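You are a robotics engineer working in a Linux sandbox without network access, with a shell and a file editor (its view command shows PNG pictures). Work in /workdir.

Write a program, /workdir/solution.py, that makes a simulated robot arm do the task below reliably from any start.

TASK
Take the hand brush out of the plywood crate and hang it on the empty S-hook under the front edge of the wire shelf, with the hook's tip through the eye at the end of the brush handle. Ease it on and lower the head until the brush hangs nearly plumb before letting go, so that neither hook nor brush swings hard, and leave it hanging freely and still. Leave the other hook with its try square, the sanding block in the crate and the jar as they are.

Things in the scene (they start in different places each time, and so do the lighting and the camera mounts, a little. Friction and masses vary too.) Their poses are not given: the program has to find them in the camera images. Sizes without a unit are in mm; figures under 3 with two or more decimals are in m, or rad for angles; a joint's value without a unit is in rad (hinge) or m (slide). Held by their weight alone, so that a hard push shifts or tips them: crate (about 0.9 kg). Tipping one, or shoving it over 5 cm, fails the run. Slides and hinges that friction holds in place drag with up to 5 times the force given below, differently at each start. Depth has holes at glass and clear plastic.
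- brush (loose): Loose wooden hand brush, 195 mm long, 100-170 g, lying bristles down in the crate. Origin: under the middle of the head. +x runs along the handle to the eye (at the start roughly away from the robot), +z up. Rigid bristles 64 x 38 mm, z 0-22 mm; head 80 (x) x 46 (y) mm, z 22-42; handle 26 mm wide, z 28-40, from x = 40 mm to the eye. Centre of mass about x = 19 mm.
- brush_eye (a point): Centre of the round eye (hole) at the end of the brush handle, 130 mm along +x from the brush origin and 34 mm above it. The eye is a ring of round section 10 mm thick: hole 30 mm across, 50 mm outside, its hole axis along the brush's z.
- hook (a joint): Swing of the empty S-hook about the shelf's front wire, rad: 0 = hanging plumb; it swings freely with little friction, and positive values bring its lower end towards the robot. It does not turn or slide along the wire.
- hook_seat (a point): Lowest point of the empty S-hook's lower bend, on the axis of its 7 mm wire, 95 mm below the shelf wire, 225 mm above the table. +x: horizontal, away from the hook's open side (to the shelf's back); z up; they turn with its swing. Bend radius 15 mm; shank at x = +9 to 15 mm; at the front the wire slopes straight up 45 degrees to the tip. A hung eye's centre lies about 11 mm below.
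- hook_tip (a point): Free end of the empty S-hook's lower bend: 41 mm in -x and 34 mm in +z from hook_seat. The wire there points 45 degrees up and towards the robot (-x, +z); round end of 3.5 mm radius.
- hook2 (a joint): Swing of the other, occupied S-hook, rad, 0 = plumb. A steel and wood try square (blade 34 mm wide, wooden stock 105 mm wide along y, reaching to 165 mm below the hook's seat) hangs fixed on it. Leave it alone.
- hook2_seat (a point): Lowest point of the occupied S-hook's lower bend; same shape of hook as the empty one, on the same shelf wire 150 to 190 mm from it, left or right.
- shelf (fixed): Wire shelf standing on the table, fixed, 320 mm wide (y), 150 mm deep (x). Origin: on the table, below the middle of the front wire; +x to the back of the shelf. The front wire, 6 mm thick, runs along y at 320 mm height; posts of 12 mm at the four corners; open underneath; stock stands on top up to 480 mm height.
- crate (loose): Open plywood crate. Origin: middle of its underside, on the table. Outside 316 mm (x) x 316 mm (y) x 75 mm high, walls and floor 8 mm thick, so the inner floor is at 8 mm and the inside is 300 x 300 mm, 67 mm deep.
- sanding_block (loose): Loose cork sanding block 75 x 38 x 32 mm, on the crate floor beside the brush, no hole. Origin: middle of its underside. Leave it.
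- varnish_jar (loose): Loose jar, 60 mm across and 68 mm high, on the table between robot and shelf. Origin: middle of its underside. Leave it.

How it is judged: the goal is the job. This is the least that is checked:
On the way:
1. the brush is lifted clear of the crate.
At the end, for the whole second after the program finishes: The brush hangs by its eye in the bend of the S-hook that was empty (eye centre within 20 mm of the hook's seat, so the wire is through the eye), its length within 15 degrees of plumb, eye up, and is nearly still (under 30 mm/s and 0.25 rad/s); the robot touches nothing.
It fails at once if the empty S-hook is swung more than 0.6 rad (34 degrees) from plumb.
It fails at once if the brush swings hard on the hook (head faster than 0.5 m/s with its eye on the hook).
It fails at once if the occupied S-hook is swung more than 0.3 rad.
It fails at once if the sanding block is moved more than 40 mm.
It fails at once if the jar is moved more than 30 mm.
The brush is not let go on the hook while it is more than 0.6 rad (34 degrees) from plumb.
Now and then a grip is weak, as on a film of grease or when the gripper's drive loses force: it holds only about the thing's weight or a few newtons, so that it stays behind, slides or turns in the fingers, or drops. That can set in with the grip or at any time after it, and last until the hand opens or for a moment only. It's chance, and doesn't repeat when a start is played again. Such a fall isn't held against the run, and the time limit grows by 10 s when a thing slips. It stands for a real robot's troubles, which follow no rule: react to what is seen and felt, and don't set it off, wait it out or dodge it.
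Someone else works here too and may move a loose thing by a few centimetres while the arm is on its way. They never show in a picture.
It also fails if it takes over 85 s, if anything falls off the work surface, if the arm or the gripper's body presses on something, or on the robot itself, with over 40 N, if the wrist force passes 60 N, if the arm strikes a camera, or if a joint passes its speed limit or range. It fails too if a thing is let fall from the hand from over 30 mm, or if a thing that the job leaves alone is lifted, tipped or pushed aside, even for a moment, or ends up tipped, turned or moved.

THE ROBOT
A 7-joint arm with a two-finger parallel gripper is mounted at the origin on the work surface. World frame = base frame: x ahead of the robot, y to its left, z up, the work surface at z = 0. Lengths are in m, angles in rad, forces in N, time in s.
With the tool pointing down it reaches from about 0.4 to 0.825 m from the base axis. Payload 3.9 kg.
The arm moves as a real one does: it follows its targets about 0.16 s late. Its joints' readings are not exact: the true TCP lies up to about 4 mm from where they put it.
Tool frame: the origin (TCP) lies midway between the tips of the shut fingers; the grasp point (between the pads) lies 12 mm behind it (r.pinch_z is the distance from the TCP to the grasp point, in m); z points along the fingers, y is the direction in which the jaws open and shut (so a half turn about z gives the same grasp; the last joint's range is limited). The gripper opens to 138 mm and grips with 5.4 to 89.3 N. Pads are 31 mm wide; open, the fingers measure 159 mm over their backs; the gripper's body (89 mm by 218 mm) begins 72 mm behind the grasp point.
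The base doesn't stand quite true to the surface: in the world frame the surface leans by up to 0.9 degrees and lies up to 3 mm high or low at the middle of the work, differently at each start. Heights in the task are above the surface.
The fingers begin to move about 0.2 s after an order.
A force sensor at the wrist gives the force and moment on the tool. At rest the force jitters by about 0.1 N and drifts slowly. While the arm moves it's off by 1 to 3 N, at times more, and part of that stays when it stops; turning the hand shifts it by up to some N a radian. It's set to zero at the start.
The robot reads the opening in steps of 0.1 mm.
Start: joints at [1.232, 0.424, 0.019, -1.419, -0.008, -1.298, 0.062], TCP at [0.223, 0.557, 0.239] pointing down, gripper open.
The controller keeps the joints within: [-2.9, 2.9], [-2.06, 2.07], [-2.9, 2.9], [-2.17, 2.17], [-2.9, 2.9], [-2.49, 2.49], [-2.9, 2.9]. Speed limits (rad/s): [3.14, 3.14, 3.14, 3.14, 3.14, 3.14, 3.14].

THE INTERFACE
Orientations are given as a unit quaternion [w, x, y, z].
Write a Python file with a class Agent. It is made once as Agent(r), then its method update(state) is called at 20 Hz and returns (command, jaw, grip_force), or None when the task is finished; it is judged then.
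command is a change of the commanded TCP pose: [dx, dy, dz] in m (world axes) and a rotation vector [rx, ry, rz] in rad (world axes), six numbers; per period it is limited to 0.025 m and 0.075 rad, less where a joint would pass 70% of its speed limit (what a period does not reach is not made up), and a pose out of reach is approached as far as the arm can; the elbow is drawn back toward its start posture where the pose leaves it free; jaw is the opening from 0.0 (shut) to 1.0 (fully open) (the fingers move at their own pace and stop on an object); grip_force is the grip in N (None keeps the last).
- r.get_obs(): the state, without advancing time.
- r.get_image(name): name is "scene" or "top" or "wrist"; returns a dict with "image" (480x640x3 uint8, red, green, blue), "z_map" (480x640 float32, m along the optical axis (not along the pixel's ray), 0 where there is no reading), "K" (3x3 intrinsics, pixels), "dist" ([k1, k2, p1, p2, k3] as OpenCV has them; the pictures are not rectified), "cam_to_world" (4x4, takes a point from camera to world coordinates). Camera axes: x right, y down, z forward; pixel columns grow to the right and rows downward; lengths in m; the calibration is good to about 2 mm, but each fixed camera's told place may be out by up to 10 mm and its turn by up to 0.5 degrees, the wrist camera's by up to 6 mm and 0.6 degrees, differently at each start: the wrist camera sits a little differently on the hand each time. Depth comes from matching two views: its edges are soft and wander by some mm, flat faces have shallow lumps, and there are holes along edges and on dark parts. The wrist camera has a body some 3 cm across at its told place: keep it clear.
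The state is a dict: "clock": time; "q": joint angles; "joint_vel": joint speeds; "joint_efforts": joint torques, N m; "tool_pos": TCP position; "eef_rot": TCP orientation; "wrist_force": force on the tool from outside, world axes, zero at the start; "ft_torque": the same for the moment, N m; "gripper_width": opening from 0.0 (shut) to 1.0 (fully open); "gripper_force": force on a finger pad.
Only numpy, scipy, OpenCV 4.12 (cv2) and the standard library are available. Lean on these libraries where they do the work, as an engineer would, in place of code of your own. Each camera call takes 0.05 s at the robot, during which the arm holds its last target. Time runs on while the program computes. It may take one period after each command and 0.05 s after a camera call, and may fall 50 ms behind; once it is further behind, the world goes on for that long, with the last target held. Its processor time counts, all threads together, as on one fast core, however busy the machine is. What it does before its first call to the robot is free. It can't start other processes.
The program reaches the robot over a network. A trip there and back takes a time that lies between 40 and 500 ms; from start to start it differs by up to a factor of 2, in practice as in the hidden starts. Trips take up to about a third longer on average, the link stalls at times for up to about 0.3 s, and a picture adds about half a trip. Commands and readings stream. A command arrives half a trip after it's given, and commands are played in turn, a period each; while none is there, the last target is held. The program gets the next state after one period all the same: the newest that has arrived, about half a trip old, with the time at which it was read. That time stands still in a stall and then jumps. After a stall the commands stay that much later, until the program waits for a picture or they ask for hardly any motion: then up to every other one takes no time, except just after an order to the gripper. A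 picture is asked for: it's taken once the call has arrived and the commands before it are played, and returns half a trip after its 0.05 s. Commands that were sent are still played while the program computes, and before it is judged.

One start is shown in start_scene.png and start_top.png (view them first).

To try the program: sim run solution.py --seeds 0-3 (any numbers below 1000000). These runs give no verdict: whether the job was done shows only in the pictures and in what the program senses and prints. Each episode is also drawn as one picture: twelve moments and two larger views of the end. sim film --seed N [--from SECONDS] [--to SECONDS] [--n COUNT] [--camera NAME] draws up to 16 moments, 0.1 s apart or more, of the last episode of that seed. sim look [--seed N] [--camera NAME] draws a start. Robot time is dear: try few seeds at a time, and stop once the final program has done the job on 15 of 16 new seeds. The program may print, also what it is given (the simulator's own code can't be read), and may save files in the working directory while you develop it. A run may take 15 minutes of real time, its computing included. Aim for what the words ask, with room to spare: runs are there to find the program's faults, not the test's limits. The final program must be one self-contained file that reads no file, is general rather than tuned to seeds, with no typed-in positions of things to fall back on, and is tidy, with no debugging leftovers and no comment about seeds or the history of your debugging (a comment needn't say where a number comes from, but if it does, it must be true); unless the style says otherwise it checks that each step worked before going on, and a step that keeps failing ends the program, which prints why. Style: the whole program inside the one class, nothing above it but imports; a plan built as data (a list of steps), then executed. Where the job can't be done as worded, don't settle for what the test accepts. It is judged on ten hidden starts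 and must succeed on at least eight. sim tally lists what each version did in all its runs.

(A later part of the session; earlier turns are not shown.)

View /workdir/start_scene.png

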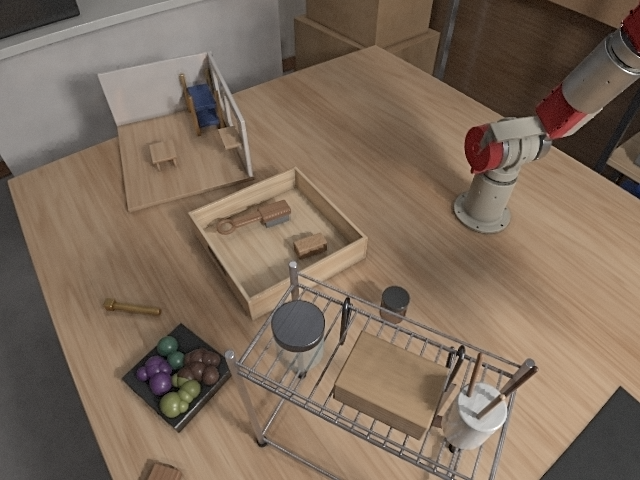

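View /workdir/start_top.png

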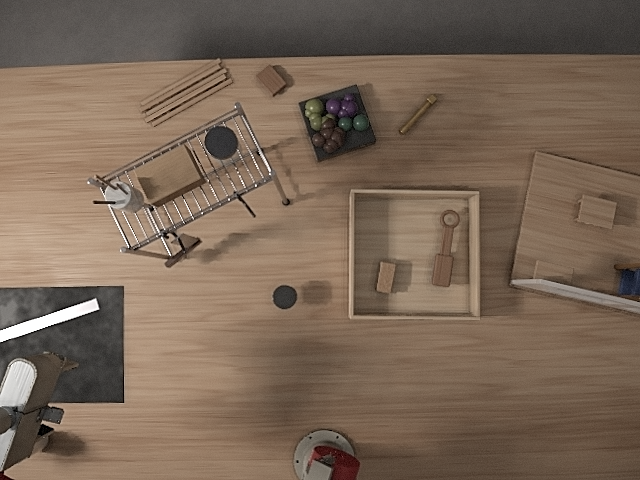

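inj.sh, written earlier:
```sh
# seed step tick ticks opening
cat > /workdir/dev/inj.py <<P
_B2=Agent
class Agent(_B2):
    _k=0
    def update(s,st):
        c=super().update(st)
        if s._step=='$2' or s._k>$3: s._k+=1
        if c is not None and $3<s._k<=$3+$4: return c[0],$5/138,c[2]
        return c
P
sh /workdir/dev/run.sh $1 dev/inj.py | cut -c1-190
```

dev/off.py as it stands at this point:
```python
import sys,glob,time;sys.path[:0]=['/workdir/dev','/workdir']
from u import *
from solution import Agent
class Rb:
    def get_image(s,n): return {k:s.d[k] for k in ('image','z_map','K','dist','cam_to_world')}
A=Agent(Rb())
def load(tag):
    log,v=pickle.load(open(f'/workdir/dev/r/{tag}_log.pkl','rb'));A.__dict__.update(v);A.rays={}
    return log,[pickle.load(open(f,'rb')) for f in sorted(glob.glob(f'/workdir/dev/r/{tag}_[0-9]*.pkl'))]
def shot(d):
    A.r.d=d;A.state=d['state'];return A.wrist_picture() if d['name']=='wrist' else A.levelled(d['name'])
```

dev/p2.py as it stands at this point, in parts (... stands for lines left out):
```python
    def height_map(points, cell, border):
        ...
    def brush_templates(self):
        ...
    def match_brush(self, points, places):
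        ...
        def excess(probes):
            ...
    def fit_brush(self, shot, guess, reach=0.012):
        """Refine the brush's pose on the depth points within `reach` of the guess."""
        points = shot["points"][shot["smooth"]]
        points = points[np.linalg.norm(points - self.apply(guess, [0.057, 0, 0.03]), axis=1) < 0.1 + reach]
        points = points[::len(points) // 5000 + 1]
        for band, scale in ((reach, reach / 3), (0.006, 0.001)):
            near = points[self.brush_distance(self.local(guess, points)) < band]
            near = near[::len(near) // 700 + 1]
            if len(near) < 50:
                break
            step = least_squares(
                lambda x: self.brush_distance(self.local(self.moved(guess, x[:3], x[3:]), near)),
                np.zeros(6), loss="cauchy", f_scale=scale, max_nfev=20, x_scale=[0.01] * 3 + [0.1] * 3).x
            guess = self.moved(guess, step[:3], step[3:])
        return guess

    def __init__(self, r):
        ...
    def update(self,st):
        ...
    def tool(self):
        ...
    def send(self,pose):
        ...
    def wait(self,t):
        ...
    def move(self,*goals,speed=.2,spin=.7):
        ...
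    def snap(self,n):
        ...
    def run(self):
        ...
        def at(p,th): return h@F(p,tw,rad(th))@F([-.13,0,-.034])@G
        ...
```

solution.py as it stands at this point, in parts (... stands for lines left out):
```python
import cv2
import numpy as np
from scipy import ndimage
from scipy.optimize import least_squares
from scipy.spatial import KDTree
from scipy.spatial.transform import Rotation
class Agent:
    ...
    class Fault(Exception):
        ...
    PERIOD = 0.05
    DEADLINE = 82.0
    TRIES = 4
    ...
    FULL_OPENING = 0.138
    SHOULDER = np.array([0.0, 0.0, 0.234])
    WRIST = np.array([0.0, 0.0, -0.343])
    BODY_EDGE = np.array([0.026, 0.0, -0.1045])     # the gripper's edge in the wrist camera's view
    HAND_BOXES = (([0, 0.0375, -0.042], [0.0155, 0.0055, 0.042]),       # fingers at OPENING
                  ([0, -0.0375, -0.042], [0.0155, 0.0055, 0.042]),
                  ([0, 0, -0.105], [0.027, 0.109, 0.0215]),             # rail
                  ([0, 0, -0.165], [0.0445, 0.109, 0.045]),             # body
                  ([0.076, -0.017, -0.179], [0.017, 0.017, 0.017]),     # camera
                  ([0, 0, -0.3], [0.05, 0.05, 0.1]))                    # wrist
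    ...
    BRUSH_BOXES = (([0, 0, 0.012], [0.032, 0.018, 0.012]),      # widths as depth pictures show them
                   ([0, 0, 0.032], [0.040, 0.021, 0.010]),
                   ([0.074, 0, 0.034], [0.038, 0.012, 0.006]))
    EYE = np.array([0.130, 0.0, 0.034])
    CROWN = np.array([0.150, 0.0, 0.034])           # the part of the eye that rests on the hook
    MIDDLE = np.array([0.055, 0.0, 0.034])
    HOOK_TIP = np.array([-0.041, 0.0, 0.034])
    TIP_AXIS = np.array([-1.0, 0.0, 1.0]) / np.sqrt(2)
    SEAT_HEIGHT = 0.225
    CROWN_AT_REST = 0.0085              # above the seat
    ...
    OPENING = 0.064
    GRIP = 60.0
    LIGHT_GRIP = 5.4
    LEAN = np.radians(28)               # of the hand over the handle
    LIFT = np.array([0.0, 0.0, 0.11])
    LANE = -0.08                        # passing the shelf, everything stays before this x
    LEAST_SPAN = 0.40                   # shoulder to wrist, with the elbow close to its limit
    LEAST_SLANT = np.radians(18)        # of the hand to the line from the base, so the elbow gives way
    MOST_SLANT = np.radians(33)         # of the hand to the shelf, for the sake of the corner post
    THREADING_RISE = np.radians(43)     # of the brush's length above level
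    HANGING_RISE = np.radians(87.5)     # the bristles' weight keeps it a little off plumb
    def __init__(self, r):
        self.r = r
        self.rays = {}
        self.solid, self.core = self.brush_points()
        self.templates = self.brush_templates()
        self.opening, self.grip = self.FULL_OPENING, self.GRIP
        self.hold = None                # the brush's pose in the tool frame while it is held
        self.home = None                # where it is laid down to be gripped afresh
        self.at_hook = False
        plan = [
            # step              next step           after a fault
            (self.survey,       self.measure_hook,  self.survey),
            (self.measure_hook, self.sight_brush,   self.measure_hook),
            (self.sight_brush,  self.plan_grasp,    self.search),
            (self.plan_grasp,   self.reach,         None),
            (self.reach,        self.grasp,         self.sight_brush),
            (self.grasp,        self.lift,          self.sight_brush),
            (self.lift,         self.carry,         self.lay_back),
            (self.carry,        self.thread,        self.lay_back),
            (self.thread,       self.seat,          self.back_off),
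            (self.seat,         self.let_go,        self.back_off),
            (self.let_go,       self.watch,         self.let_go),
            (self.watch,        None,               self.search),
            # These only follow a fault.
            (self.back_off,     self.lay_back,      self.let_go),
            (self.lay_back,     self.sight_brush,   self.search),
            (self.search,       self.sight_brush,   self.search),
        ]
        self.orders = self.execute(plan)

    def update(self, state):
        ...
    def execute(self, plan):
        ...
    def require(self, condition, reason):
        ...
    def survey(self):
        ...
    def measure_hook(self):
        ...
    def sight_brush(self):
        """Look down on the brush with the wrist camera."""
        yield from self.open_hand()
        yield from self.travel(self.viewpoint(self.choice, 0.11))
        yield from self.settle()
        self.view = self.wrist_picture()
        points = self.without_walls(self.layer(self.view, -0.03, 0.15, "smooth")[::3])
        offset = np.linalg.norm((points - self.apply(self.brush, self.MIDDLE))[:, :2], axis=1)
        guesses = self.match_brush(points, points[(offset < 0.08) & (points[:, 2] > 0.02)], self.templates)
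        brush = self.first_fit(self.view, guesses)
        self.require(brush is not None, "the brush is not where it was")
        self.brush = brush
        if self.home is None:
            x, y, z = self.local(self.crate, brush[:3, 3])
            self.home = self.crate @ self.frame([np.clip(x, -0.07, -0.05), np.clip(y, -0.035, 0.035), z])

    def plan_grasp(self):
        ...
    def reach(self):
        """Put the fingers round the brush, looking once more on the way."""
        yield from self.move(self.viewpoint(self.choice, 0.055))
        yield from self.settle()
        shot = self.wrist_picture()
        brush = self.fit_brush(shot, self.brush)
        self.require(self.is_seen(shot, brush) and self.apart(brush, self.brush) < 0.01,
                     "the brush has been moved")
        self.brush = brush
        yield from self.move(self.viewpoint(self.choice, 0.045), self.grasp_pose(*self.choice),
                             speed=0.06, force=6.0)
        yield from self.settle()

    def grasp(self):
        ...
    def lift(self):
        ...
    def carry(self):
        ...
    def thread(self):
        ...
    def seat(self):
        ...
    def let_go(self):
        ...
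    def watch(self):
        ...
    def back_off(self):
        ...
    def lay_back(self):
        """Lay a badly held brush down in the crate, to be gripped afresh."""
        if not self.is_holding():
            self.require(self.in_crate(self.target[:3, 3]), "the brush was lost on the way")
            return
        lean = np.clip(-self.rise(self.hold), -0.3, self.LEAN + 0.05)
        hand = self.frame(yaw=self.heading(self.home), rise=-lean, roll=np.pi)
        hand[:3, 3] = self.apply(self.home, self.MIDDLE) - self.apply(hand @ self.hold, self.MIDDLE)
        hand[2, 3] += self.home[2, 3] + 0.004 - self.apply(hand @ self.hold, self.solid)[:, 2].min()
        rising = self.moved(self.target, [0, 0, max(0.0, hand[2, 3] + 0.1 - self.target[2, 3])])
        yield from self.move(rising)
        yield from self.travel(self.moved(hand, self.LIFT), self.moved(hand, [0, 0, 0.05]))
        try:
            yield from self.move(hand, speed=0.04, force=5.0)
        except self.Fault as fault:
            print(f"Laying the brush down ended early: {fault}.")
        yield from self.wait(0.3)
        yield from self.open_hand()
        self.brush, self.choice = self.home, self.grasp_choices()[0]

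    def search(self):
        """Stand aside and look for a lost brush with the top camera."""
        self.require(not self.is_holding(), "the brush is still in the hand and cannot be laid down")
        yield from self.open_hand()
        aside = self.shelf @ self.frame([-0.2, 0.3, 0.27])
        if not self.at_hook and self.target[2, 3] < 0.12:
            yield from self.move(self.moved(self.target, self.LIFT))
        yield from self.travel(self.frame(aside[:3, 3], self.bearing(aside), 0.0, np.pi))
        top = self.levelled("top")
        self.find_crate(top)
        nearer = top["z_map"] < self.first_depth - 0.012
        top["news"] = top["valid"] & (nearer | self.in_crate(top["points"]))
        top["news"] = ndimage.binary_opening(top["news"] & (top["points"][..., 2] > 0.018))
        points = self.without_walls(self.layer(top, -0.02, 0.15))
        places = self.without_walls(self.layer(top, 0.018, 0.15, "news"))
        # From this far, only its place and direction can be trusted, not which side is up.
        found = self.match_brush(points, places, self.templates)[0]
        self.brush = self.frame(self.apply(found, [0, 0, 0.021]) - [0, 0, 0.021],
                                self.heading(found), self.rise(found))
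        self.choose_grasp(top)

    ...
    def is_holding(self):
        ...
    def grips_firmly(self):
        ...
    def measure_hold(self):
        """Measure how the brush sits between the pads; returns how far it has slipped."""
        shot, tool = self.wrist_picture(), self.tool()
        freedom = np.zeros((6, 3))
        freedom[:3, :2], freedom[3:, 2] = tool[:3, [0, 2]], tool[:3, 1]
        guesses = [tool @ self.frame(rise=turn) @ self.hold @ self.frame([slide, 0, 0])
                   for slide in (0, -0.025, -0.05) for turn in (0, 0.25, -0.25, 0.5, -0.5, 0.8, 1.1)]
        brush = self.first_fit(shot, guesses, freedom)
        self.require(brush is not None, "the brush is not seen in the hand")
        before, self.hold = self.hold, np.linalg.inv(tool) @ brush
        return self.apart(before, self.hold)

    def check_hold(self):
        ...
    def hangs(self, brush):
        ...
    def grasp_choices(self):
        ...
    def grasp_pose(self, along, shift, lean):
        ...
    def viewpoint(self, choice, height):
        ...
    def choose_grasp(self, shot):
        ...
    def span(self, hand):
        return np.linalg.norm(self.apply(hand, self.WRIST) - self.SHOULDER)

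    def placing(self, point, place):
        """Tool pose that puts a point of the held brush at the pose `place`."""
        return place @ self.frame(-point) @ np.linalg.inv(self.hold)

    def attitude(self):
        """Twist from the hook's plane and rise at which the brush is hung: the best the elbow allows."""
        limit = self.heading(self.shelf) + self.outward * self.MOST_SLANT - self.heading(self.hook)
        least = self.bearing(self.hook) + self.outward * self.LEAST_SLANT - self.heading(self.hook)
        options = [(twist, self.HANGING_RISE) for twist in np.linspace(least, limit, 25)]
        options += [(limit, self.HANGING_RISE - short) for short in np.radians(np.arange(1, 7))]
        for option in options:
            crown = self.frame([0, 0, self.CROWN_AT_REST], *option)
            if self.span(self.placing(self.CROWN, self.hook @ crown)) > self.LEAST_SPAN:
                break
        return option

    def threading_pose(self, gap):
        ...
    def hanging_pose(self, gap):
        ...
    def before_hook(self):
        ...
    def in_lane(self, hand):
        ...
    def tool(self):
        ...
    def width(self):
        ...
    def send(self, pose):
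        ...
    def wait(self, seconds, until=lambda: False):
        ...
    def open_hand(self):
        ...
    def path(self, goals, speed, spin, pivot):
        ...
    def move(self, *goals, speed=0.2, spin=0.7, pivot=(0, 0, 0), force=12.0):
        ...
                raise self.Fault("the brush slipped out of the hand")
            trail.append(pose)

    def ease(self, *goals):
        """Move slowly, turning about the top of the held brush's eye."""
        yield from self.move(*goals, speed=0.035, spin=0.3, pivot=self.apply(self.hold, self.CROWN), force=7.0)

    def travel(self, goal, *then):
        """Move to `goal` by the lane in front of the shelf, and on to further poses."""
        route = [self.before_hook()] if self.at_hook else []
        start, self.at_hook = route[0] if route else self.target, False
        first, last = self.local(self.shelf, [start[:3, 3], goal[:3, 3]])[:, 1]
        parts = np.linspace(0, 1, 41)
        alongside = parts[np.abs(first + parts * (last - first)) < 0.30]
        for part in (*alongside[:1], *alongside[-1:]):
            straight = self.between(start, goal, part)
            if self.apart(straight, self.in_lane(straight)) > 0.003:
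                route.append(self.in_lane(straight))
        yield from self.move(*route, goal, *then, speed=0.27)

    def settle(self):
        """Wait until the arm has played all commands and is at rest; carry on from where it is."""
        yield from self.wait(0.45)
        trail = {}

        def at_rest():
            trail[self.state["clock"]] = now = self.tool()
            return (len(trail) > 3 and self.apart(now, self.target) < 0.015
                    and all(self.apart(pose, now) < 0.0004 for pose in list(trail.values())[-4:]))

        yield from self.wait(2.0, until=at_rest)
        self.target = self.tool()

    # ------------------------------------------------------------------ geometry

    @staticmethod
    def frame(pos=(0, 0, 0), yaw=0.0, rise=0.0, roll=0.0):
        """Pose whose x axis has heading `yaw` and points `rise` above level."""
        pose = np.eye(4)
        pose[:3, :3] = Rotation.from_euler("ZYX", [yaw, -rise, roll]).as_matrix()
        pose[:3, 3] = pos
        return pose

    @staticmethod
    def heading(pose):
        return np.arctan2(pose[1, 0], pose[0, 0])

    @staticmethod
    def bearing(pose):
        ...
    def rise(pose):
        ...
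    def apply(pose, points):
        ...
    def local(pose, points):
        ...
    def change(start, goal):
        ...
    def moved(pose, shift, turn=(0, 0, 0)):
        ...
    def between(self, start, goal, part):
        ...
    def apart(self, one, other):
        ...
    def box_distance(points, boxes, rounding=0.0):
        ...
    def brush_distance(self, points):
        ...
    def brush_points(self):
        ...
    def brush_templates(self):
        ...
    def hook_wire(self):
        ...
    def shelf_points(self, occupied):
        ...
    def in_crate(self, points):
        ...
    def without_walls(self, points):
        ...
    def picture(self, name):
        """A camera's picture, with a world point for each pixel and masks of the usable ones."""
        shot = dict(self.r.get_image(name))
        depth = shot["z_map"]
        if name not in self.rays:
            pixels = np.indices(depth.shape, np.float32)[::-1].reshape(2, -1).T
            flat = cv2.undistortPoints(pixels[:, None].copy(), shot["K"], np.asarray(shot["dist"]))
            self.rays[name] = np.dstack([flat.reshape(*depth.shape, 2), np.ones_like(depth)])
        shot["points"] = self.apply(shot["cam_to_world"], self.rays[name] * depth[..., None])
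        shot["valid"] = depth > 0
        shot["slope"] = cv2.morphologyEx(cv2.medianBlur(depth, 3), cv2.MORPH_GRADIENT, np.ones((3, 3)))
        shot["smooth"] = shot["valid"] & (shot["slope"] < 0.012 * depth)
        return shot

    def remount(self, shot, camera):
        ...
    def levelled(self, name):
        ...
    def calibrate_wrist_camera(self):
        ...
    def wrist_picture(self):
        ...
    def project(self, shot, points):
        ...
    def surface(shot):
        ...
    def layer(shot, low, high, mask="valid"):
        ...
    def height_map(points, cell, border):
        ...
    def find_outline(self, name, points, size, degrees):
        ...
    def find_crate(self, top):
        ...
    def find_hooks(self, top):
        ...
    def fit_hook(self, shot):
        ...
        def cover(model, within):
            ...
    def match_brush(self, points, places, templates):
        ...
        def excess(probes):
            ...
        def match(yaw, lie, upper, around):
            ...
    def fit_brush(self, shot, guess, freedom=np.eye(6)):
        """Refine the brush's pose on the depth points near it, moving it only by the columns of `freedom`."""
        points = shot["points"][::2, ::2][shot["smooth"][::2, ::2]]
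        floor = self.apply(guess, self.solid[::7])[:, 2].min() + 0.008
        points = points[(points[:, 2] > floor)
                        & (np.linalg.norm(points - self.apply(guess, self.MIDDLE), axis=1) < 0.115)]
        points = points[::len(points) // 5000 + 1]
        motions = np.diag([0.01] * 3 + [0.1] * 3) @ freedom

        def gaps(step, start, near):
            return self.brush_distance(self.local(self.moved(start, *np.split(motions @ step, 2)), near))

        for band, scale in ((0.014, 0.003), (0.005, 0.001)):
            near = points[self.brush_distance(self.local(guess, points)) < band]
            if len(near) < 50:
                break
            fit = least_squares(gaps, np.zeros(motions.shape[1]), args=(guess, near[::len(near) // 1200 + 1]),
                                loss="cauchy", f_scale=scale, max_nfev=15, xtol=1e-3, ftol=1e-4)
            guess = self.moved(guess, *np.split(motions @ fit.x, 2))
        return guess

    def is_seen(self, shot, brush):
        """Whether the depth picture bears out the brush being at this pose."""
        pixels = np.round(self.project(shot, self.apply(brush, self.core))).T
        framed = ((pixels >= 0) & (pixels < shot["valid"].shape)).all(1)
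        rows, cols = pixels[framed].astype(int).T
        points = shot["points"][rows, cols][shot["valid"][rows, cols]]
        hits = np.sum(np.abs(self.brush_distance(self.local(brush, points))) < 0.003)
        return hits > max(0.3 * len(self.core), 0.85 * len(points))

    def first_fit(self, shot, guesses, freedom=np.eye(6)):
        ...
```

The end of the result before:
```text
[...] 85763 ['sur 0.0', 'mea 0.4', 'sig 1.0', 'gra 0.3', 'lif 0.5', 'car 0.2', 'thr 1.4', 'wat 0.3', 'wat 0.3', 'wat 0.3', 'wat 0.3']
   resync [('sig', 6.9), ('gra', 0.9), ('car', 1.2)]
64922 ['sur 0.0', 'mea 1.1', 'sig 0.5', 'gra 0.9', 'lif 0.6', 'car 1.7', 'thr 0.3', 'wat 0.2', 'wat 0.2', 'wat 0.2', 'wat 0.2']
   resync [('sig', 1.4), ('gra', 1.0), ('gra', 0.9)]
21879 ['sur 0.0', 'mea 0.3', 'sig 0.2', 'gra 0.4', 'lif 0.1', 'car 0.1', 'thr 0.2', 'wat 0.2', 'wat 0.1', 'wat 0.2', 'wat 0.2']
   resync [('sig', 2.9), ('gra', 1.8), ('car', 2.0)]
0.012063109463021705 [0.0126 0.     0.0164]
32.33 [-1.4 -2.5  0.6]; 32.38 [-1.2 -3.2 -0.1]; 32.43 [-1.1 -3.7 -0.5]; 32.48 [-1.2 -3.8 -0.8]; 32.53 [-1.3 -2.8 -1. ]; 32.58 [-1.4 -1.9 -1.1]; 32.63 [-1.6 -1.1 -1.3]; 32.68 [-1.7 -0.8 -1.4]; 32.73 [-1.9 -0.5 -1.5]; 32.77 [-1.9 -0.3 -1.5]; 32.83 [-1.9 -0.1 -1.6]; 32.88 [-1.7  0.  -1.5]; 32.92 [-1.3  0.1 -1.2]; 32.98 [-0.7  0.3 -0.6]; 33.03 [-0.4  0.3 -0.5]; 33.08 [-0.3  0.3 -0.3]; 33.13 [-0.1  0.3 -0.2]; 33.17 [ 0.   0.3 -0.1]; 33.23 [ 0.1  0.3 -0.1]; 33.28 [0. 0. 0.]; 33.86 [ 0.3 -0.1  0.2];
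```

```bash
cd /workdir; python3 - <<'E'
s=open('solution.py').read()
def rep(a,b):
    global s
    assert s.count(a)==1,(s.count(a),a); s=s.replace(a,b)
def block(a,b,new):
    global s
    i=s.index(a);j=s.index(b,i) if b else len(s);s=s[:i]+new+s[j:]
block("    def is_seen",None,'''    def agreement(self, shot, brush, tolerance=0.003):
        """Share of the brush at this pose whose near side is where the depth picture shows a surface."""
        core, camera = self.apply(brush, self.core), shot["cam_to_world"]
        pixels = np.round(self.project(shot, core)).T
        framed = ((pixels >= 0) & (pixels < shot["valid"].shape)).all(1)
        rows, cols = pixels[framed].astype(int).T
        points, valid = shot["points"][rows, cols], shot["valid"][rows, cols]
        on_surface = np.abs(self.brush_distance(self.local(brush, points))) < tolerance
        near_side = (points - core[framed]) @ camera[:3, 2] < tolerance - 0.002
        return np.sum(valid & on_surface & near_side) / max(valid.sum(), len(core) / 3)

    def first_fit(self, shot, guesses, freedom=np.eye(6)):
        """The first guess that, refined, agrees with the picture; None if none does."""
        fits = (self.fit_brush(shot, guess, freedom) for guess in guesses)
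        return next((brush for brush in fits if self.agreement(shot, brush) > 0.85), None)
''')
rep("""        yield from self.move(self.viewpoint(self.choice, 0.055))
        yield from self.settle()
        shot = self.wrist_picture()
        brush = self.fit_brush(shot, self.brush)
        self.require(self.is_seen(shot, brush) and self.apart(brush, self.brush) < 0.01,
                     "the brush has been moved")
""","""        yield from self.open_hand()
        yield from self.move(self.viewpoint(self.choice, 0.055))
        yield from self.settle()
        brush = self.first_fit(self.wrist_picture(), [self.brush])
        self.require(brush is not None and self.apart(brush, self.brush) < 0.01, "the brush has been moved")
""")
rep("(self.grasp,        self.lift,          self.sight_brush)","(self.grasp,        self.lift,          self.reach)")
block("        guesses = [tool @ self.frame(rise=turn)","        self.require(brush is not None, \"the brush is not seen",'''        brush = self.first_fit(shot, [tool @ self.hold], freedom)
        if brush is None:
            turned = [tool @ self.frame(rise=turn) @ self.hold for turn in np.arange(-0.6, 1.0, 0.08)]
            slides = [self.frame([x, 0, z]) for x in np.arange(-0.05, 0.02, 0.012) for z in (0, -0.008, -0.016)]
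            guesses = sorted((pose @ slide for pose in turned for slide in slides),
                             key=lambda guess: -self.agreement(shot, guess, tolerance=0.005))
            brush = self.first_fit(shot, guesses[:6], freedom)
''')
block("        lean = np.clip(-self.rise(self.hold)","        self.brush, self.choice = self.home",'''        yield from self.travel(self.moved(self.laying_pose(), self.LIFT))
        yield from self.settle()
        try:
            self.measure_hold()
        except self.Fault as fault:
            print(f"Laying the brush down by feel: {fault}.")
        yield from self.move(self.moved(self.laying_pose(), [0, 0, 0.02]), speed=0.12)
        self.grip = self.LIGHT_GRIP         # so that it gives way in the fingers if it lands early
        yield from self.move(self.laying_pose(), speed=0.025, force=20.0)
        yield from self.open_hand()
''')
rep('''    def attitude(self):''','''    def laying_pose(self):
        """The held brush just above the crate's floor, as level as the hand can hold it there."""
        lean = np.clip(-self.rise(self.hold), -0.3, self.LEAN + 0.05)
        hand = self.frame(yaw=self.heading(self.home), rise=-lean, roll=np.pi)
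        hand[:3, 3] = self.apply(self.home, self.MIDDLE) - self.apply(hand @ self.hold, self.MIDDLE)
        hand[2, 3] += self.home[2, 3] + 0.003 - self.apply(hand @ self.hold, self.solid)[:, 2].min()
        return hand

    def attitude(self):''')
block("    def travel(self","    # ------------------------------------------------------------------ geometry",'''    def travel(self, goal, *then):
        """Rise above the crate's rim, go to `goal` by the lane before the shelf, and on to further poses."""
        lowest = self.target[2, 3]
        if self.hold is not None:
            lowest = self.apply(self.target @ self.hold, self.solid)[:, 2].min()
        if lowest < 0.095 and not self.at_hook:
            yield from self.move(self.moved(self.target, [0, 0, 0.11 - lowest]))
        route = [self.before_hook()] if self.at_hook else []
        start, self.at_hook = route[0] if route else self.target, False
        first, last = self.local(self.shelf, [start[:3, 3], goal[:3, 3]])[:, 1]
        parts = np.linspace(0, 1, 41)
        alongside = parts[np.abs(first + parts * (last - first)) < 0.30] if abs(last - first) > 0.05 else []
        for part in (*alongside[:1], *alongside[-1:]):
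            straight = self.between(start, goal, part)
            if self.apart(straight, self.in_lane(straight)) > 0.003:
                route.append(self.in_lane(straight))
        yield from self.move(*route, goal, *then, speed=0.27)

    def settle(self):
        """Wait for the arm to rest at its target; if it rests elsewhere, carry on from there."""
        yield from self.wait(0.45)
        trail = {}

        def stays(near, count, within):
            recent = list(trail.values())[-count:]
            return len(recent) == count and all(self.apart(pose, near) < within for pose in recent)

        for _ in range(50):
            trail[self.state["clock"]] = self.tool()
            if stays(self.target, 3, 0.001):
                return
            if stays(self.tool(), 10, 0.0005):
                break
            yield from self.wait(self.PERIOD)
        self.target = self.tool()

''')
rep("""        if not self.at_hook and self.target[2, 3] < 0.12:
            yield from self.move(self.moved(self.target, self.LIFT))
""","")
rep("""        depth = shot["z_map"]
        if name""","""        self.state = self.r.get_obs()
        depth = shot["z_map"]
        if name""")
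rep("""        self.require(not self.is_holding(), "the brush is still in the hand and cannot be laid down")
""","""        self.require(not self.is_holding() or self.target[2, 3] < 0.06, "the brush cannot be laid down")
""")
open('solution.py','w').write(s)
E
python3 - <<'E'
import sys;sys.path.insert(0,'dev')
from off import *
Rb.get_obs=lambda s:s.d['state']
for tag in('09909','35906','11486','85763','64922','21879','69612'):
    log,D=load(tag);o=[]
    for d in D[4:]:
        if d['name']!='wrist' or d['step'][:3]=='sig': continue
        s=shot(d);t=time.process_time()
        if d['hold'] is not None:
            h=d['hold'];A.hold=A.frame(h[:3,3]*[1,0,1],0,A.rise(h),np.pi)
            try:
                if A.measure_hold()>.004: print(tag,np.linalg.inv(A.hold)[:3,3],A.rise(A.hold),time.process_time()-t)
            except A.Fault as e: print(tag,e,time.process_time()-t)
            B=A.tool()@A.hold
        else: B=A.fit_brush(s,d['brush'] if d['step'][:3]!='wat' else A.hook@A.frame([0,0,.0085],A.outward*.3,A.HANGING_RISE)@A.frame(-A.CROWN))
        o.append('%s %.2f'%(d['step'][:3],A.agreement(s,B)))
    print(tag,*o)
E
sed -i 's/^A=Agent(Rb())/    def get_obs(s): return s.d["state"]\nA=Agent(Rb())/' dev/off.py
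sh dev/inj.sh 16 carry 2 1 47 | sed 's/q \[[^]]*\]//'
```

```text
09909 [0.0198 0.     0.034 ] -0.4958769681698166 0.10162601900000001
09909 rea 1.00 rea 1.00 lif 1.00 car 1.00 rea 1.00 lif 1.00 car 1.00 thr 1.00 wat 1.00 wat 1.00 wat 1.00 wat 1.00
35906 the brush is not seen in the hand 0.16298045300000008
35906 rea 1.00 lif 1.00 car 1.00 thr 0.04
11486 rea 1.00 lif 1.00 rea 1.00 lif 1.00 rea 1.00 lif 1.00 car 1.00 thr 1.00 wat 1.00 wat 1.00 wat 1.00 wat 1.00
85763 gra 1.00 lif 1.00 car 1.00 thr 0.99 wat 1.00 wat 1.00 wat 1.00 wat 1.00
64922 gra 1.00 lif 1.00 car 1.00 thr 1.00 wat 1.00 wat 1.00 wat 1.00 wat 1.00
21879 gra 1.00 lif 0.99 car 0.99 thr 1.00 wat 1.00 wat 1.00 wat 1.00 wat 1.00
69612 gra 1.00 lif 0.89 car 0.91 thr 0.92 low 0.91 wat 1.00 wat 1.00 wat 1.00 wat 1.00 wat 1.00
seed 16: ran (64.47 s, 0.84 s of it while the program computed)
  peaks (forces smoothed over 0.04 s; joint_speed as a share of its limit): {'wrist_N': 6.98, 'joint_speed': 0.69}
  printed:
    tag 09909
    [  1.5] survey        F [-0.2 -0.4 -0.4] w 138.0 g 0 
    [  7.5] measure_hook  F [-0.1 -0.1 -0.8] w 64.0 g 0 
          brush moved [ 2. -8.  1. -1.  0. -3.]
    [ 11.5] sight_brush   F [-0.1  0.2 -0.2] w 64.0 g 0 
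    [ 11.7] plan_grasp    F [-0.3 -0.2 -0.5] w 64.0 g 0 
    [ 16.2] reach         F [-0.2 -0.2 -0. ] w 64.0 g 0 
    [ 17.1] grasp         F [-0.9 -0.8  2.1] w 45.9 g 60 tcp_b [20.5 -0.  23.1] lean 28.1 tw [ 5. 88.]
    [ 19.7] lift          F [-0.6  0.2 -1.6] w 45.9 g 60 tcp_b [19.7 -0.  23.3] lean 28.1 tw [ 6. 88.]
    [ 23.6] carry         F [ 0.1 -0.2 -1.3] w 45.8 g 45 tcp_b [19.5 -0.  34.3] lean 28.4 tw [ 7. 88.]
    23.6 s, carry: the brush slips in the hand.
    [ 31.2] lay_back      F [-1.  -0.4 -0.5] w 61.9 g 0 
          brush moved [-1. -0.  0. -1.  1. -1.]
    [ 34.2] sight_brush   F [-0.7 -0.2 -0.3] w 64.0 g 0 
    [ 34.3] plan_grasp    F [-1.  -0.4 -0.1] w 64.0 g 0 
    [ 38.6] reach         F [-0.1 -0.2 -0.1] w 64.0 g 0 
    [ 39.5] grasp         F [-0.4  0.3 -0. ] w 45.9 g 60 tcp_b [21. -0. 23.] lean 28.0 tw [ 5. 88.]
    [ 42.1] lift          F [-0.5 -0.  -1.4] w 45.9 g 60 tcp_b [20.8 -0.  23.1] lean 28.0 tw [ 5. 88.]
    [ 46.6] carry         F [-0.6 -0.1 -1.9] w 45.9 g 60 tcp_b [21.1 -0.  22.9] lean 28.0 tw [ 5. 88.]
    [ 53.2] thread        F [-0.1  0.  -1.6] w 45.9 g 60 tcp_b [20.8 -0.  22.8] lean 28.0 tw [ 5. 88.]
    [ 56.2] seat          F [-1.2  0.8  4.7] w 45.9 g 60 tcp_b [20.8 -0.  22.8] lean 28.0 tw [ 5. 88.]
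          eye [  0.1   0.4 -13.4] tilt [2.3 0.2] twist 5.0
    [ 60.4] let_go        F [ 0.3 -0.2 -0.4] w 64.0 g 0 
          eye [  0.3   1.  -13.5] tilt [ 2.4 -0.1] twist 2.7
          eye [  0.2   0.9 -13.5] tilt [ 2.3 -0.3] twist 2.6
          eye [  0.3   1.2 -13.4] tilt [ 2.3 -0.3] twist 2.4
          eye [  0.3   0.8 -13.5] tilt [ 2.4 -0.3] twist 2.6
    The brush hangs still on the hook.
    [ 63.0] watch         F [ 0.2  0.1 -0.2] w 64.0 g 0 
seed 16 drawn, picture: /workdir/pics/film_32_16.png
1 run
```

```bash
cd /workdir; python3 - <<'E'
import sys;sys.path.insert(0,'dev')
from off import *
for tag in('69612','09909','35906','11486','85763','64922','21879','37124','84208','46638','22912'):
    log,D=load(tag);d=[d for d in D if d['step']=='lift'][0];s=shot(d);h=d['hold']
    B=A.fit_brush(s,A.tool()@A.frame(h[:3,3]*[1,0,1],0,A.rise(h),np.pi))
    print(tag,(A.local(A.tool(),A.apply(B,[A.EYE,[.02,0,.034]]))[:,1]*1e3).round(1),round(A.agreement(s,B),2),(A.mount_error*1e3).round(1),round(A.width()*1e3,1))
E
sed -n 1,330p solution.py
```

```text
69612 [-6.3  0.6] 1.0 [ 0.  -2.6  2.3] 46.6
09909 [-0.2 -1.1] 1.0 [2.8 0.6 3.1] 45.9
35906 [-0.3 -0.5] 1.0 [-3.9  0.5  4.7] 45.9
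11486 [-0.2 -0.2] 0.99 [-1.4  5.1  2.9] 45.9
85763 [-0.7 -0.6] 1.0 [-2.7 -0.   4.3] 45.9
64922 [-0.5 -1. ] 1.0 [ 4.2 -2.4 -1.4] 45.9
21879 [-0.4 -0.1] 1.0 [-1.  -0.4  3.3] 45.9
37124 [-5.3 -0.3] 1.0 [1.2 1.2 1.9] 46.5
84208 [0.1 0.4] 0.99 [-4.6 -1.8 -1.2] 46.0
46638 [ 0.  -0.3] 1.0 [ 2.7 -2.1  2. ] 45.9
22912 [ 0.1 -0.4] 1.0 [ 3.9 -1.3 -0.4] 45.9
import cv2
import numpy as np
from scipy import ndimage
from scipy.optimize import least_squares
from scipy.spatial import KDTree
from scipy.spatial.transform import Rotation


class Agent:
    """Takes the brush out of the crate and hangs it by its eye on the empty S-hook.

    The brush is gripped across its head, at its centre of mass, with the hand leaning
    over the handle. The eye goes on along the hook's sloping tip, the head is lowered
    about the top of the eye, and the fingers open once the hook is felt to carry it.
    The shelf is too near for the arm to do that square on, so the hand comes in at an
    angle. Poses are 4x4 matrices; units are m, rad, N and s.
    """

    class Fault(Exception):
        """A step did not work."""

    PERIOD = 0.05
    DEADLINE = 82.0
    TRIES = 4

    # The robot. Boxes are (centre, half size) in the tool frame.
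    FULL_OPENING = 0.138
    SHOULDER = np.array([0.0, 0.0, 0.234])
    WRIST = np.array([0.0, 0.0, -0.343])
    BODY_EDGE = np.array([0.026, 0.0, -0.1045])     # the gripper's edge in the wrist camera's view
    HAND_BOXES = (([0, 0.0375, -0.042], [0.0155, 0.0055, 0.042]),       # fingers at OPENING
                  ([0, -0.0375, -0.042], [0.0155, 0.0055, 0.042]),
                  ([0, 0, -0.105], [0.027, 0.109, 0.0215]),             # rail
                  ([0, 0, -0.165], [0.0445, 0.109, 0.045]),             # body
                  ([0.076, -0.017, -0.179], [0.017, 0.017, 0.017]),     # camera
                  ([0, 0, -0.3], [0.05, 0.05, 0.1]))                    # wrist

    # The brush and the hook, in their own frames.
    BRUSH_BOXES = (([0, 0, 0.012], [0.032, 0.018, 0.012]),      # widths as depth pictures show them
                   ([0, 0, 0.032], [0.040, 0.021, 0.010]),
                   ([0.074, 0, 0.034], [0.038, 0.012, 0.006]))
    EYE = np.array([0.130, 0.0, 0.034])
    CROWN = np.array([0.150, 0.0, 0.034])           # the part of the eye that rests on the hook
    MIDDLE = np.array([0.055, 0.0, 0.034])
    HOOK_TIP = np.array([-0.041, 0.0, 0.034])
    TIP_AXIS = np.array([-1.0, 0.0, 1.0]) / np.sqrt(2)
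    SEAT_HEIGHT = 0.225
    CROWN_AT_REST = 0.0085              # above the seat

    # How the job is done.
    OPENING = 0.064
    GRIP = 60.0
    LIGHT_GRIP = 5.4
    LEAN = np.radians(28)               # of the hand over the handle
    LIFT = np.array([0.0, 0.0, 0.11])
    LANE = -0.08                        # passing the shelf, everything stays before this x
    LEAST_SPAN = 0.40                   # shoulder to wrist, with the elbow close to its limit
    LEAST_SLANT = np.radians(18)        # of the hand to the line from the base, so the elbow gives way
    MOST_SLANT = np.radians(33)         # of the hand to the shelf, for the sake of the corner post
    THREADING_RISE = np.radians(43)     # of the brush's length above level
    HANGING_RISE = np.radians(87.5)     # the bristles' weight keeps it a little off plumb

    def __init__(self, r):
        self.r = r
        self.rays = {}
        self.solid, self.core = self.brush_points()
        self.templates = self.brush_templates()
        self.opening, self.grip = self.FULL_OPENING, self.GRIP
        self.hold = None                # the brush's pose in the tool frame while it is held
        self.home = None                # where it is laid down to be gripped afresh
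        self.at_hook = False
        plan = [
            # step              next step           after a fault
            (self.survey,       self.measure_hook,  self.survey),
            (self.measure_hook, self.sight_brush,   self.measure_hook),
            (self.sight_brush,  self.plan_grasp,    self.search),
            (self.plan_grasp,   self.reach,         None),
            (self.reach,        self.grasp,         self.sight_brush),
            (self.grasp,        self.lift,          self.reach),
            (self.lift,         self.carry,         self.lay_back),
            (self.carry,        self.thread,        self.lay_back),
            (self.thread,       self.seat,          self.back_off),
            (self.seat,         self.let_go,        self.back_off),
            (self.let_go,       self.watch,         self.let_go),
            (self.watch,        None,               self.search),
            # These only follow a fault.
            (self.back_off,     self.lay_back,      self.let_go),
            (self.lay_back,     self.sight_brush,   self.search),
            (self.search,       self.sight_brush,   self.search),
        ]
        self.orders = self.execute(plan)

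    def update(self, state):
        self.state = state
        return next(self.orders, None)

    def execute(self, plan):
        """Run the plan; each step yields its commands and raises Fault if it did not work."""
        successors = {step: rest for step, *rest in plan}
        faults = dict.fromkeys(successors, 0)
        self.target = self.tool()
        step = plan[0][0]
        while step is not None:
            following, fallback = successors[step]
            try:
                yield from step()
                step = following
            except self.Fault as fault:
                faults[step] += 1
                print(f"{self.state['clock']:.1f} s, {step.__name__}: {fault}.")
                if faults[step] == self.TRIES or fallback is None:
                    print(f"Giving up at {step.__name__}: {fault}.")
                    return
                step = fallback

    def require(self, condition, reason):
        if not condition:
            raise self.Fault(reason)

    # ------------------------------------------------------------------ steps

    def survey(self):
        """Find the shelf, the empty hook, the crate and the brush roughly, with the fixed cameras."""
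        yield from self.wait(self.PERIOD)
        self.calibrate_wrist_camera()
        top, scene = self.levelled("top"), self.levelled("scene")
        self.first_depth = top["z_map"]
        deck = np.vstack([self.layer(shot, 0.30, 0.345) for shot in (top, scene)])
        self.shelf = self.find_outline("shelf", deck, (0.15, 0.32), 60) @ self.frame([-0.075, 0, 0])
        self.hook, occupied = self.find_hooks(top)
        self.outward = -np.sign(self.local(self.shelf, self.hook[:3, 3])[1])
        self.fixtures = self.shelf_points(occupied)
        self.find_crate(top)
        points = self.without_walls(self.layer(top, -0.02, 0.12))
        places = points[self.in_crate(points) & (points[:, 2] > 0.02)]
        self.brush = self.match_brush(points, places, self.templates[:1])[0]
        self.choose_grasp(top)

    def measure_hook(self):
        """Measure the hook from close by, with the wrist camera."""
        self.opening = self.OPENING
        slant = self.heading(self.shelf) + self.outward * np.radians(22)
        view = (self.frame(self.hook[:3, 3] + [0, 0, 0.03], slant, np.radians(33), np.pi)
                @ self.frame([-0.037, 0.017, -0.10]))
        yield from self.travel(self.before_hook(), view)
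        self.at_hook = True
        yield from self.settle()
        self.hook = self.fit_hook(self.wrist_picture())

    def sight_brush(self):
        """Look down on the brush with the wrist camera."""
        yield from self.open_hand()
        yield from self.travel(self.viewpoint(self.choice, 0.11))
        yield from self.settle()
        self.view = self.wrist_picture()
        points = self.without_walls(self.layer(self.view, -0.03, 0.15, "smooth")[::3])
        offset = np.linalg.norm((points - self.apply(self.brush, self.MIDDLE))[:, :2], axis=1)
        guesses = self.match_brush(points, points[(offset < 0.08) & (points[:, 2] > 0.02)], self.templates)
        brush = self.first_fit(self.view, guesses)
        self.require(brush is not None, "the brush is not where it was")
        self.brush = brush
        if self.home is None:
            x, y, z = self.local(self.crate, brush[:3, 3])
            self.home = self.crate @ self.frame([np.clip(x, -0.07, -0.05), np.clip(y, -0.035, 0.035), z])

    def plan_grasp(self):
        """Settle on a grasp for the brush as it lies."""
        self.require(self.brush[2, 2] > 0.7, "the brush does not lie bristles down, and I cannot turn it over")
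        self.choose_grasp(self.view)
        yield from self.wait(self.PERIOD)

    def reach(self):
        """Put the fingers round the brush, looking once more on the way."""
        yield from self.open_hand()
        yield from self.move(self.viewpoint(self.choice, 0.055))
        yield from self.settle()
        brush = self.first_fit(self.wrist_picture(), [self.brush])
        self.require(brush is not None and self.apart(brush, self.brush) < 0.01, "the brush has been moved")
        self.brush = brush
        yield from self.move(self.viewpoint(self.choice, 0.045), self.grasp_pose(*self.choice),
                             speed=0.06, force=6.0)
        yield from self.settle()

    def grasp(self):
        """Shut the fingers on the brush."""
        self.opening, self.grip = 0.0, self.GRIP
        yield from self.wait(2.0, until=lambda: self.width() < 0.05)
        yield from self.wait(0.3)
        self.require(0.02 < self.width() < 0.05, "the fingers did not shut on the brush")
        self.require(self.grips_firmly(), "the grip is weak")
        # The pads square the brush up and centre it.
        hold = np.linalg.inv(self.tool()) @ self.brush
        self.hold = self.frame(hold[:3, 3] * [1, 0, 1], 0.0, self.rise(hold), np.pi)

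    def lift(self):
        """Lift the brush clear of the crate's rim and check how it is held."""
        yield from self.move(self.moved(self.target, self.LIFT), speed=0.12)
        yield from self.settle()
        self.check_hold()
        self.require(self.grips_firmly(), "the grip is weak")

    def carry(self):
        """Carry the brush level, then tilt it with the eye in front of the hook's tip."""
        eye = self.hook @ self.frame([-0.12, 0, -0.04], self.attitude()[0] / 2, 0.1)
        level = self.in_lane(self.placing(self.EYE, eye))
        yield from self.travel(level, self.threading_pose(0.045), self.threading_pose(0.025))
        yield from self.settle()
        self.check_hold()

    def thread(self):
        """Ease the eye down the hook's tip into the bend, and lower the head about it."""
        self.way_in = [self.threading_pose(0.018), self.threading_pose(-0.026), self.hanging_pose(0.004)]
        self.at_hook = True
        yield from self.ease(*self.way_in)
        yield from self.settle()
        self.measure_hold()
        crown = self.local(self.hook, self.apply(self.tool() @ self.hold, self.CROWN))
        self.require(np.linalg.norm(crown - [0, 0, 0.013]) < 0.013, "the eye is not in the hook's bend")

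    def seat(self):
        """Sink until the hook is felt to take the brush's weight."""
        hanging = self.hanging_pose(0.004)
        self.require(self.apart(hanging, self.target) < 0.045, "the brush has turned in the hand")
        if self.apart(hanging, self.target) > 0.002:
            yield from self.ease(hanging)
            yield from self.settle()
        pulls = []
        for _ in range(6):
            yield from self.wait(self.PERIOD)
            pulls.append(self.state["wrist_force"][2])
        while np.mean(pulls[-2:]) < np.median(pulls[-30:]) + 1.3:
            self.require(len(pulls) < 90, "the hook does not take the brush's weight")
            self.require(self.is_holding(), "the brush slipped out of the hand")
            yield from self.send(self.moved(self.target, [0, 0, -0.0002]))
            pulls.append(self.state["wrist_force"][2])
        yield from self.move(self.moved(self.tool(), [0, 0, 0.001]))

    def let_go(self):
        """Open the fingers slowly and draw them away from the hanging brush."""
        if self.is_holding():
            brush = self.tool() @ self.hold
            self.require(self.hangs(brush), "the brush in the hand is not plumb on the hook")
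            self.way_in[-1], self.grip = self.target, self.LIGHT_GRIP
            yield from self.wait(0.4)
            for opening in self.width() + (self.OPENING - self.width()) * np.linspace(0, 1, 30) ** 2:
                self.opening = opening
                yield from self.wait(self.PERIOD)
            yield from self.wait(0.2)
        self.hold = None
        # The elbow is folded, so the fingers swing back while the wrist rises.
        hand = self.way_in[-1]
        ahead = hand[:3, 2] * [1, 1, 0]
        away = self.moved(hand, -0.05 * ahead / np.linalg.norm(ahead), -0.26 * hand[:3, 1])
        yield from self.move(away, speed=0.05, spin=0.3)
        yield from self.settle()

    def watch(self):
        """Check that the brush hangs on the hook, and wait for it to be still."""
        guesses = [self.hook @ self.frame([0, 0, self.CROWN_AT_REST], self.outward * twist, self.HANGING_RISE + swing)
                   @ self.frame(-self.CROWN) for twist, swing in ((0.3, 0), (0, 0), (0, 0.2), (0, -0.2))]
        seen, misses = [], 0
        while len(seen) < 4 or max(self.apart(seen[-1], pose) for pose in seen[-4:]) > 0.002:
            if seen and self.state["clock"] > self.DEADLINE:
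                print("The brush hangs on the hook, but there was no time to see it come to rest.")
                return
            yield from self.wait(self.PERIOD * (1 + 2 * (len(seen) % 3)))       # out of step with any swing
            brush = self.first_fit(self.wrist_picture(), seen[-1:] + guesses)
            if brush is not None and self.hangs(brush):
                seen.append(brush)
                misses = 0
            else:
                misses += 1
                self.require(misses < (8 if seen else 4), "the brush does not hang on the hook")
        print("The brush hangs still on the hook.")

    def back_off(self):
        """Take the brush away from the hook by the way it came."""
        self.require(self.is_holding(), "the hand is empty")
        yield from self.ease(self.way_in[1], self.way_in[0])
        self.at_hook = False

    def lay_back(self):
        """Lay a badly held brush down in the crate, to be gripped afresh."""
        if not self.is_holding():
            self.require(self.in_crate(self.target[:3, 3]), "the brush was lost on the way")
            return
        yield from self.travel(self.moved(self.laying_pose(), self.LIFT))
        yield from self.settle()
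        try:
            self.measure_hold()
        except self.Fault as fault:
            print(f"Laying the brush down by feel: {fault}.")
        yield from self.move(self.moved(self.laying_pose(), [0, 0, 0.02]), speed=0.12)
        self.grip = self.LIGHT_GRIP         # so that it gives way in the fingers if it lands early
        yield from self.move(self.laying_pose(), speed=0.025, force=20.0)
        yield from self.open_hand()
        self.brush, self.choice = self.home, self.grasp_choices()[0]

    def search(self):
        """Stand aside and look for a lost brush with the top camera."""
        self.require(not self.is_holding() or self.target[2, 3] < 0.06, "the brush cannot be laid down")
        yield from self.open_hand()
        aside = self.shelf @ self.frame([-0.2, 0.3, 0.27])
        yield from self.travel(self.frame(aside[:3, 3], self.bearing(aside), 0.0, np.pi))
        top = self.levelled("top")
        self.find_crate(top)
        nearer = top["z_map"] < self.first_depth - 0.012
        top["news"] = top["valid"] & (nearer | self.in_crate(top["points"]))
        top["news"] = ndimage.binary_opening(top["news"] & (top["points"][..., 2] > 0.018))
        points = self.without_walls(self.layer(top, -0.02, 0.15))
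        places = self.without_walls(self.layer(top, 0.018, 0.15, "news"))
        # From this far, only its place and direction can be trusted, not which side is up.
        found = self.match_brush(points, places, self.templates)[0]
        self.brush = self.frame(self.apply(found, [0, 0, 0.021]) - [0, 0, 0.021],
                                self.heading(found), self.rise(found))
        self.choose_grasp(top)

    # ------------------------------------------------------------------ the brush in the hand

    def is_holding(self):
        return self.hold is not None and self.width() > 0.008

    def grips_firmly(self):
        return self.state["gripper_force"] > 0.75 * self.GRIP

    def measure_hold(self):
        """Measure how the brush sits between the pads; returns how far it has slipped."""
        shot, tool = self.wrist_picture(), self.tool()
        freedom = np.zeros((6, 3))
        freedom[:3, :2], freedom[3:, 2] = tool[:3, [0, 2]], tool[:3, 1]
```

```bash
cd /workdir; python3 - <<'E'
s=open('solution.py').read()
def rep(a,b,n=1):
    global s
    assert s.count(a)==n,(s.count(a),a); s=s.replace(a,b)
rep("""        freedom = np.zeros((6, 3))
        freedom[:3, :2], freedom[3:, 2] = tool[:3, [0, 2]], tool[:3, 1]
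""","")
rep(", freedom=np.eye(6)","",2);rep(", freedom)",")",3)
rep(", moving it only by the columns of `freedom`","")
rep("        motions = np.diag([0.01] * 3 + [0.1] * 3) @ freedom\n","")
rep("*np.split(motions @ step, 2)","step[:3], step[3:]")
rep("""            fit = least_squares(gaps, np.zeros(motions.shape[1]), args=(guess, near[::len(near) // 1200 + 1]),
                                loss="cauchy", f_scale=scale, max_nfev=15, xtol=1e-3, ftol=1e-4)
            guess = self.moved(guess, *np.split(motions @ fit.x, 2))
""","""            fit = least_squares(gaps, np.zeros(6), args=(guess, near[::len(near) // 1200 + 1]),
                                loss="cauchy", f_scale=scale, x_scale=[0.01] * 3 + [0.1] * 3,
                                max_nfev=15, ftol=1e-4).x
            guess = self.moved(guess, fit[:3], fit[3:])
""")
rep("# The pads square the brush up and centre it.","# First guess: the pads have squared the brush up and centred it.")
rep("(self.let_go,       self.watch,         self.let_go)","(self.let_go,       self.watch,         self.back_off)")
rep("hanging_pose(0.004)","hanging_pose(0.003)",2)
rep("""            self.measure_hold()
        except self.Fault as fault:
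            print(f"Laying the brush down by feel: {fault}.")
        yield from self.move(self.moved(self.laying_pose(), [0, 0, 0.02]), speed=0.12)
""","""            self.measure_hold()
            margin = 0.006
        except self.Fault as fault:
            print(f"Laying the brush down by feel: {fault}.")
            margin = 0.02
        yield from self.move(self.moved(self.laying_pose(), [0, 0, margin]), speed=0.1)
""")
rep("""        print("The brush hangs still on the hook.")
""","""        pose = np.linalg.inv(self.hook) @ seen[-1]
        print(f"The brush hangs still, {90 - np.degrees(self.rise(pose)):.1f} degrees from plumb, "
              f"its eye {1000 * np.linalg.norm(self.apply(pose, self.EYE)):.0f} mm from the hook's seat.")
""")
rep("""        guesses = [self.hook @ self.frame([0, 0, self.CROWN_AT_REST], self.outward * twist, self.HANGING_RISE + swing)
                   @ self.frame(-self.CROWN) for twist, swing in ((0.3, 0), (0, 0), (0, 0.2), (0, -0.2))]
""","""        rest = self.hook @ self.frame([0, 0, self.CROWN_AT_REST])
        guesses = [rest @ self.frame(yaw=twist, rise=self.HANGING_RISE + swing) @ self.frame(-self.CROWN)
                   for twist, swing in ((0.3 * self.outward, 0), (0, 0), (0, 0.2), (0, -0.2))]
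""")
rep("""        self.at_hook = False
        plan""","""        self.at_hook = False            # if so, the hand leaves by way of before_hook()
        plan""")
rep("""        self.outward = -np.sign""","""        # The hand comes in from the side away from the try square.
        self.outward = -np.sign""")
open('solution.py','w').write(s)
E
sim run solution.py --seeds 100-105 | grep -v -e printed
```

```text
seed 100: ran (40.13 s, 0.55 s of it while the program computed)
  peaks (forces smoothed over 0.04 s; joint_speed as a share of its limit): {'wrist_N': 5.2, 'joint_speed': 0.36}
    The brush hangs still, 2.5 degrees from plumb, its eye 14 mm from the hook's seat.
seed 101: ran (41.94 s, 0.62 s of it while the program computed)
  peaks (forces smoothed over 0.04 s; joint_speed as a share of its limit): {'wrist_N': 6.43, 'joint_speed': 0.82}
    The brush hangs still, 2.5 degrees from plumb, its eye 15 mm from the hook's seat.
seed 102: ran (42.18 s, 0.55 s of it while the program computed)
  peaks (forces smoothed over 0.04 s; joint_speed as a share of its limit): {'wrist_N': 5.71, 'joint_speed': 0.74}
    The brush hangs still, 2.8 degrees from plumb, its eye 13 mm from the hook's seat.
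seed 103: ran (39.82 s, 0.53 s of it while the program computed)
  peaks (forces smoothed over 0.04 s; joint_speed as a share of its limit): {'wrist_N': 5.8, 'joint_speed': 0.45}
    The brush hangs still, 2.2 degrees from plumb, its eye 14 mm from the hook's seat.
seed 104: ran (42.56 s, 0.5 s of it while the program computed)
  peaks (forces smoothed over 0.04 s; joint_speed as a share of its limit): {'wrist_N': 4.59, 'joint_speed': 0.37}
    The brush hangs still, 2.4 degrees from plumb, its eye 15 mm from the hook's seat.
seed 105: ran (41.14 s, 0.53 s of it while the program computed)
  peaks (forces smoothed over 0.04 s; joint_speed as a share of its limit): {'wrist_N': 5.96, 'joint_speed': 0.71}
    The brush hangs still, 2.6 degrees from plumb, its eye 13 mm from the hook's seat.
seed 100 drawn, picture: /workdir/pics/film_38_100.png
seed 101 drawn, picture: /workdir/pics/film_38_101.png
seed 102 drawn, picture: /workdir/pics/film_38_102.png
seed 103 drawn, picture: /workdir/pics/film_38_103.png
seed 104 drawn, picture: /workdir/pics/film_38_104.png
seed 105 drawn, picture: /workdir/pics/film_38_105.png
6 run
```

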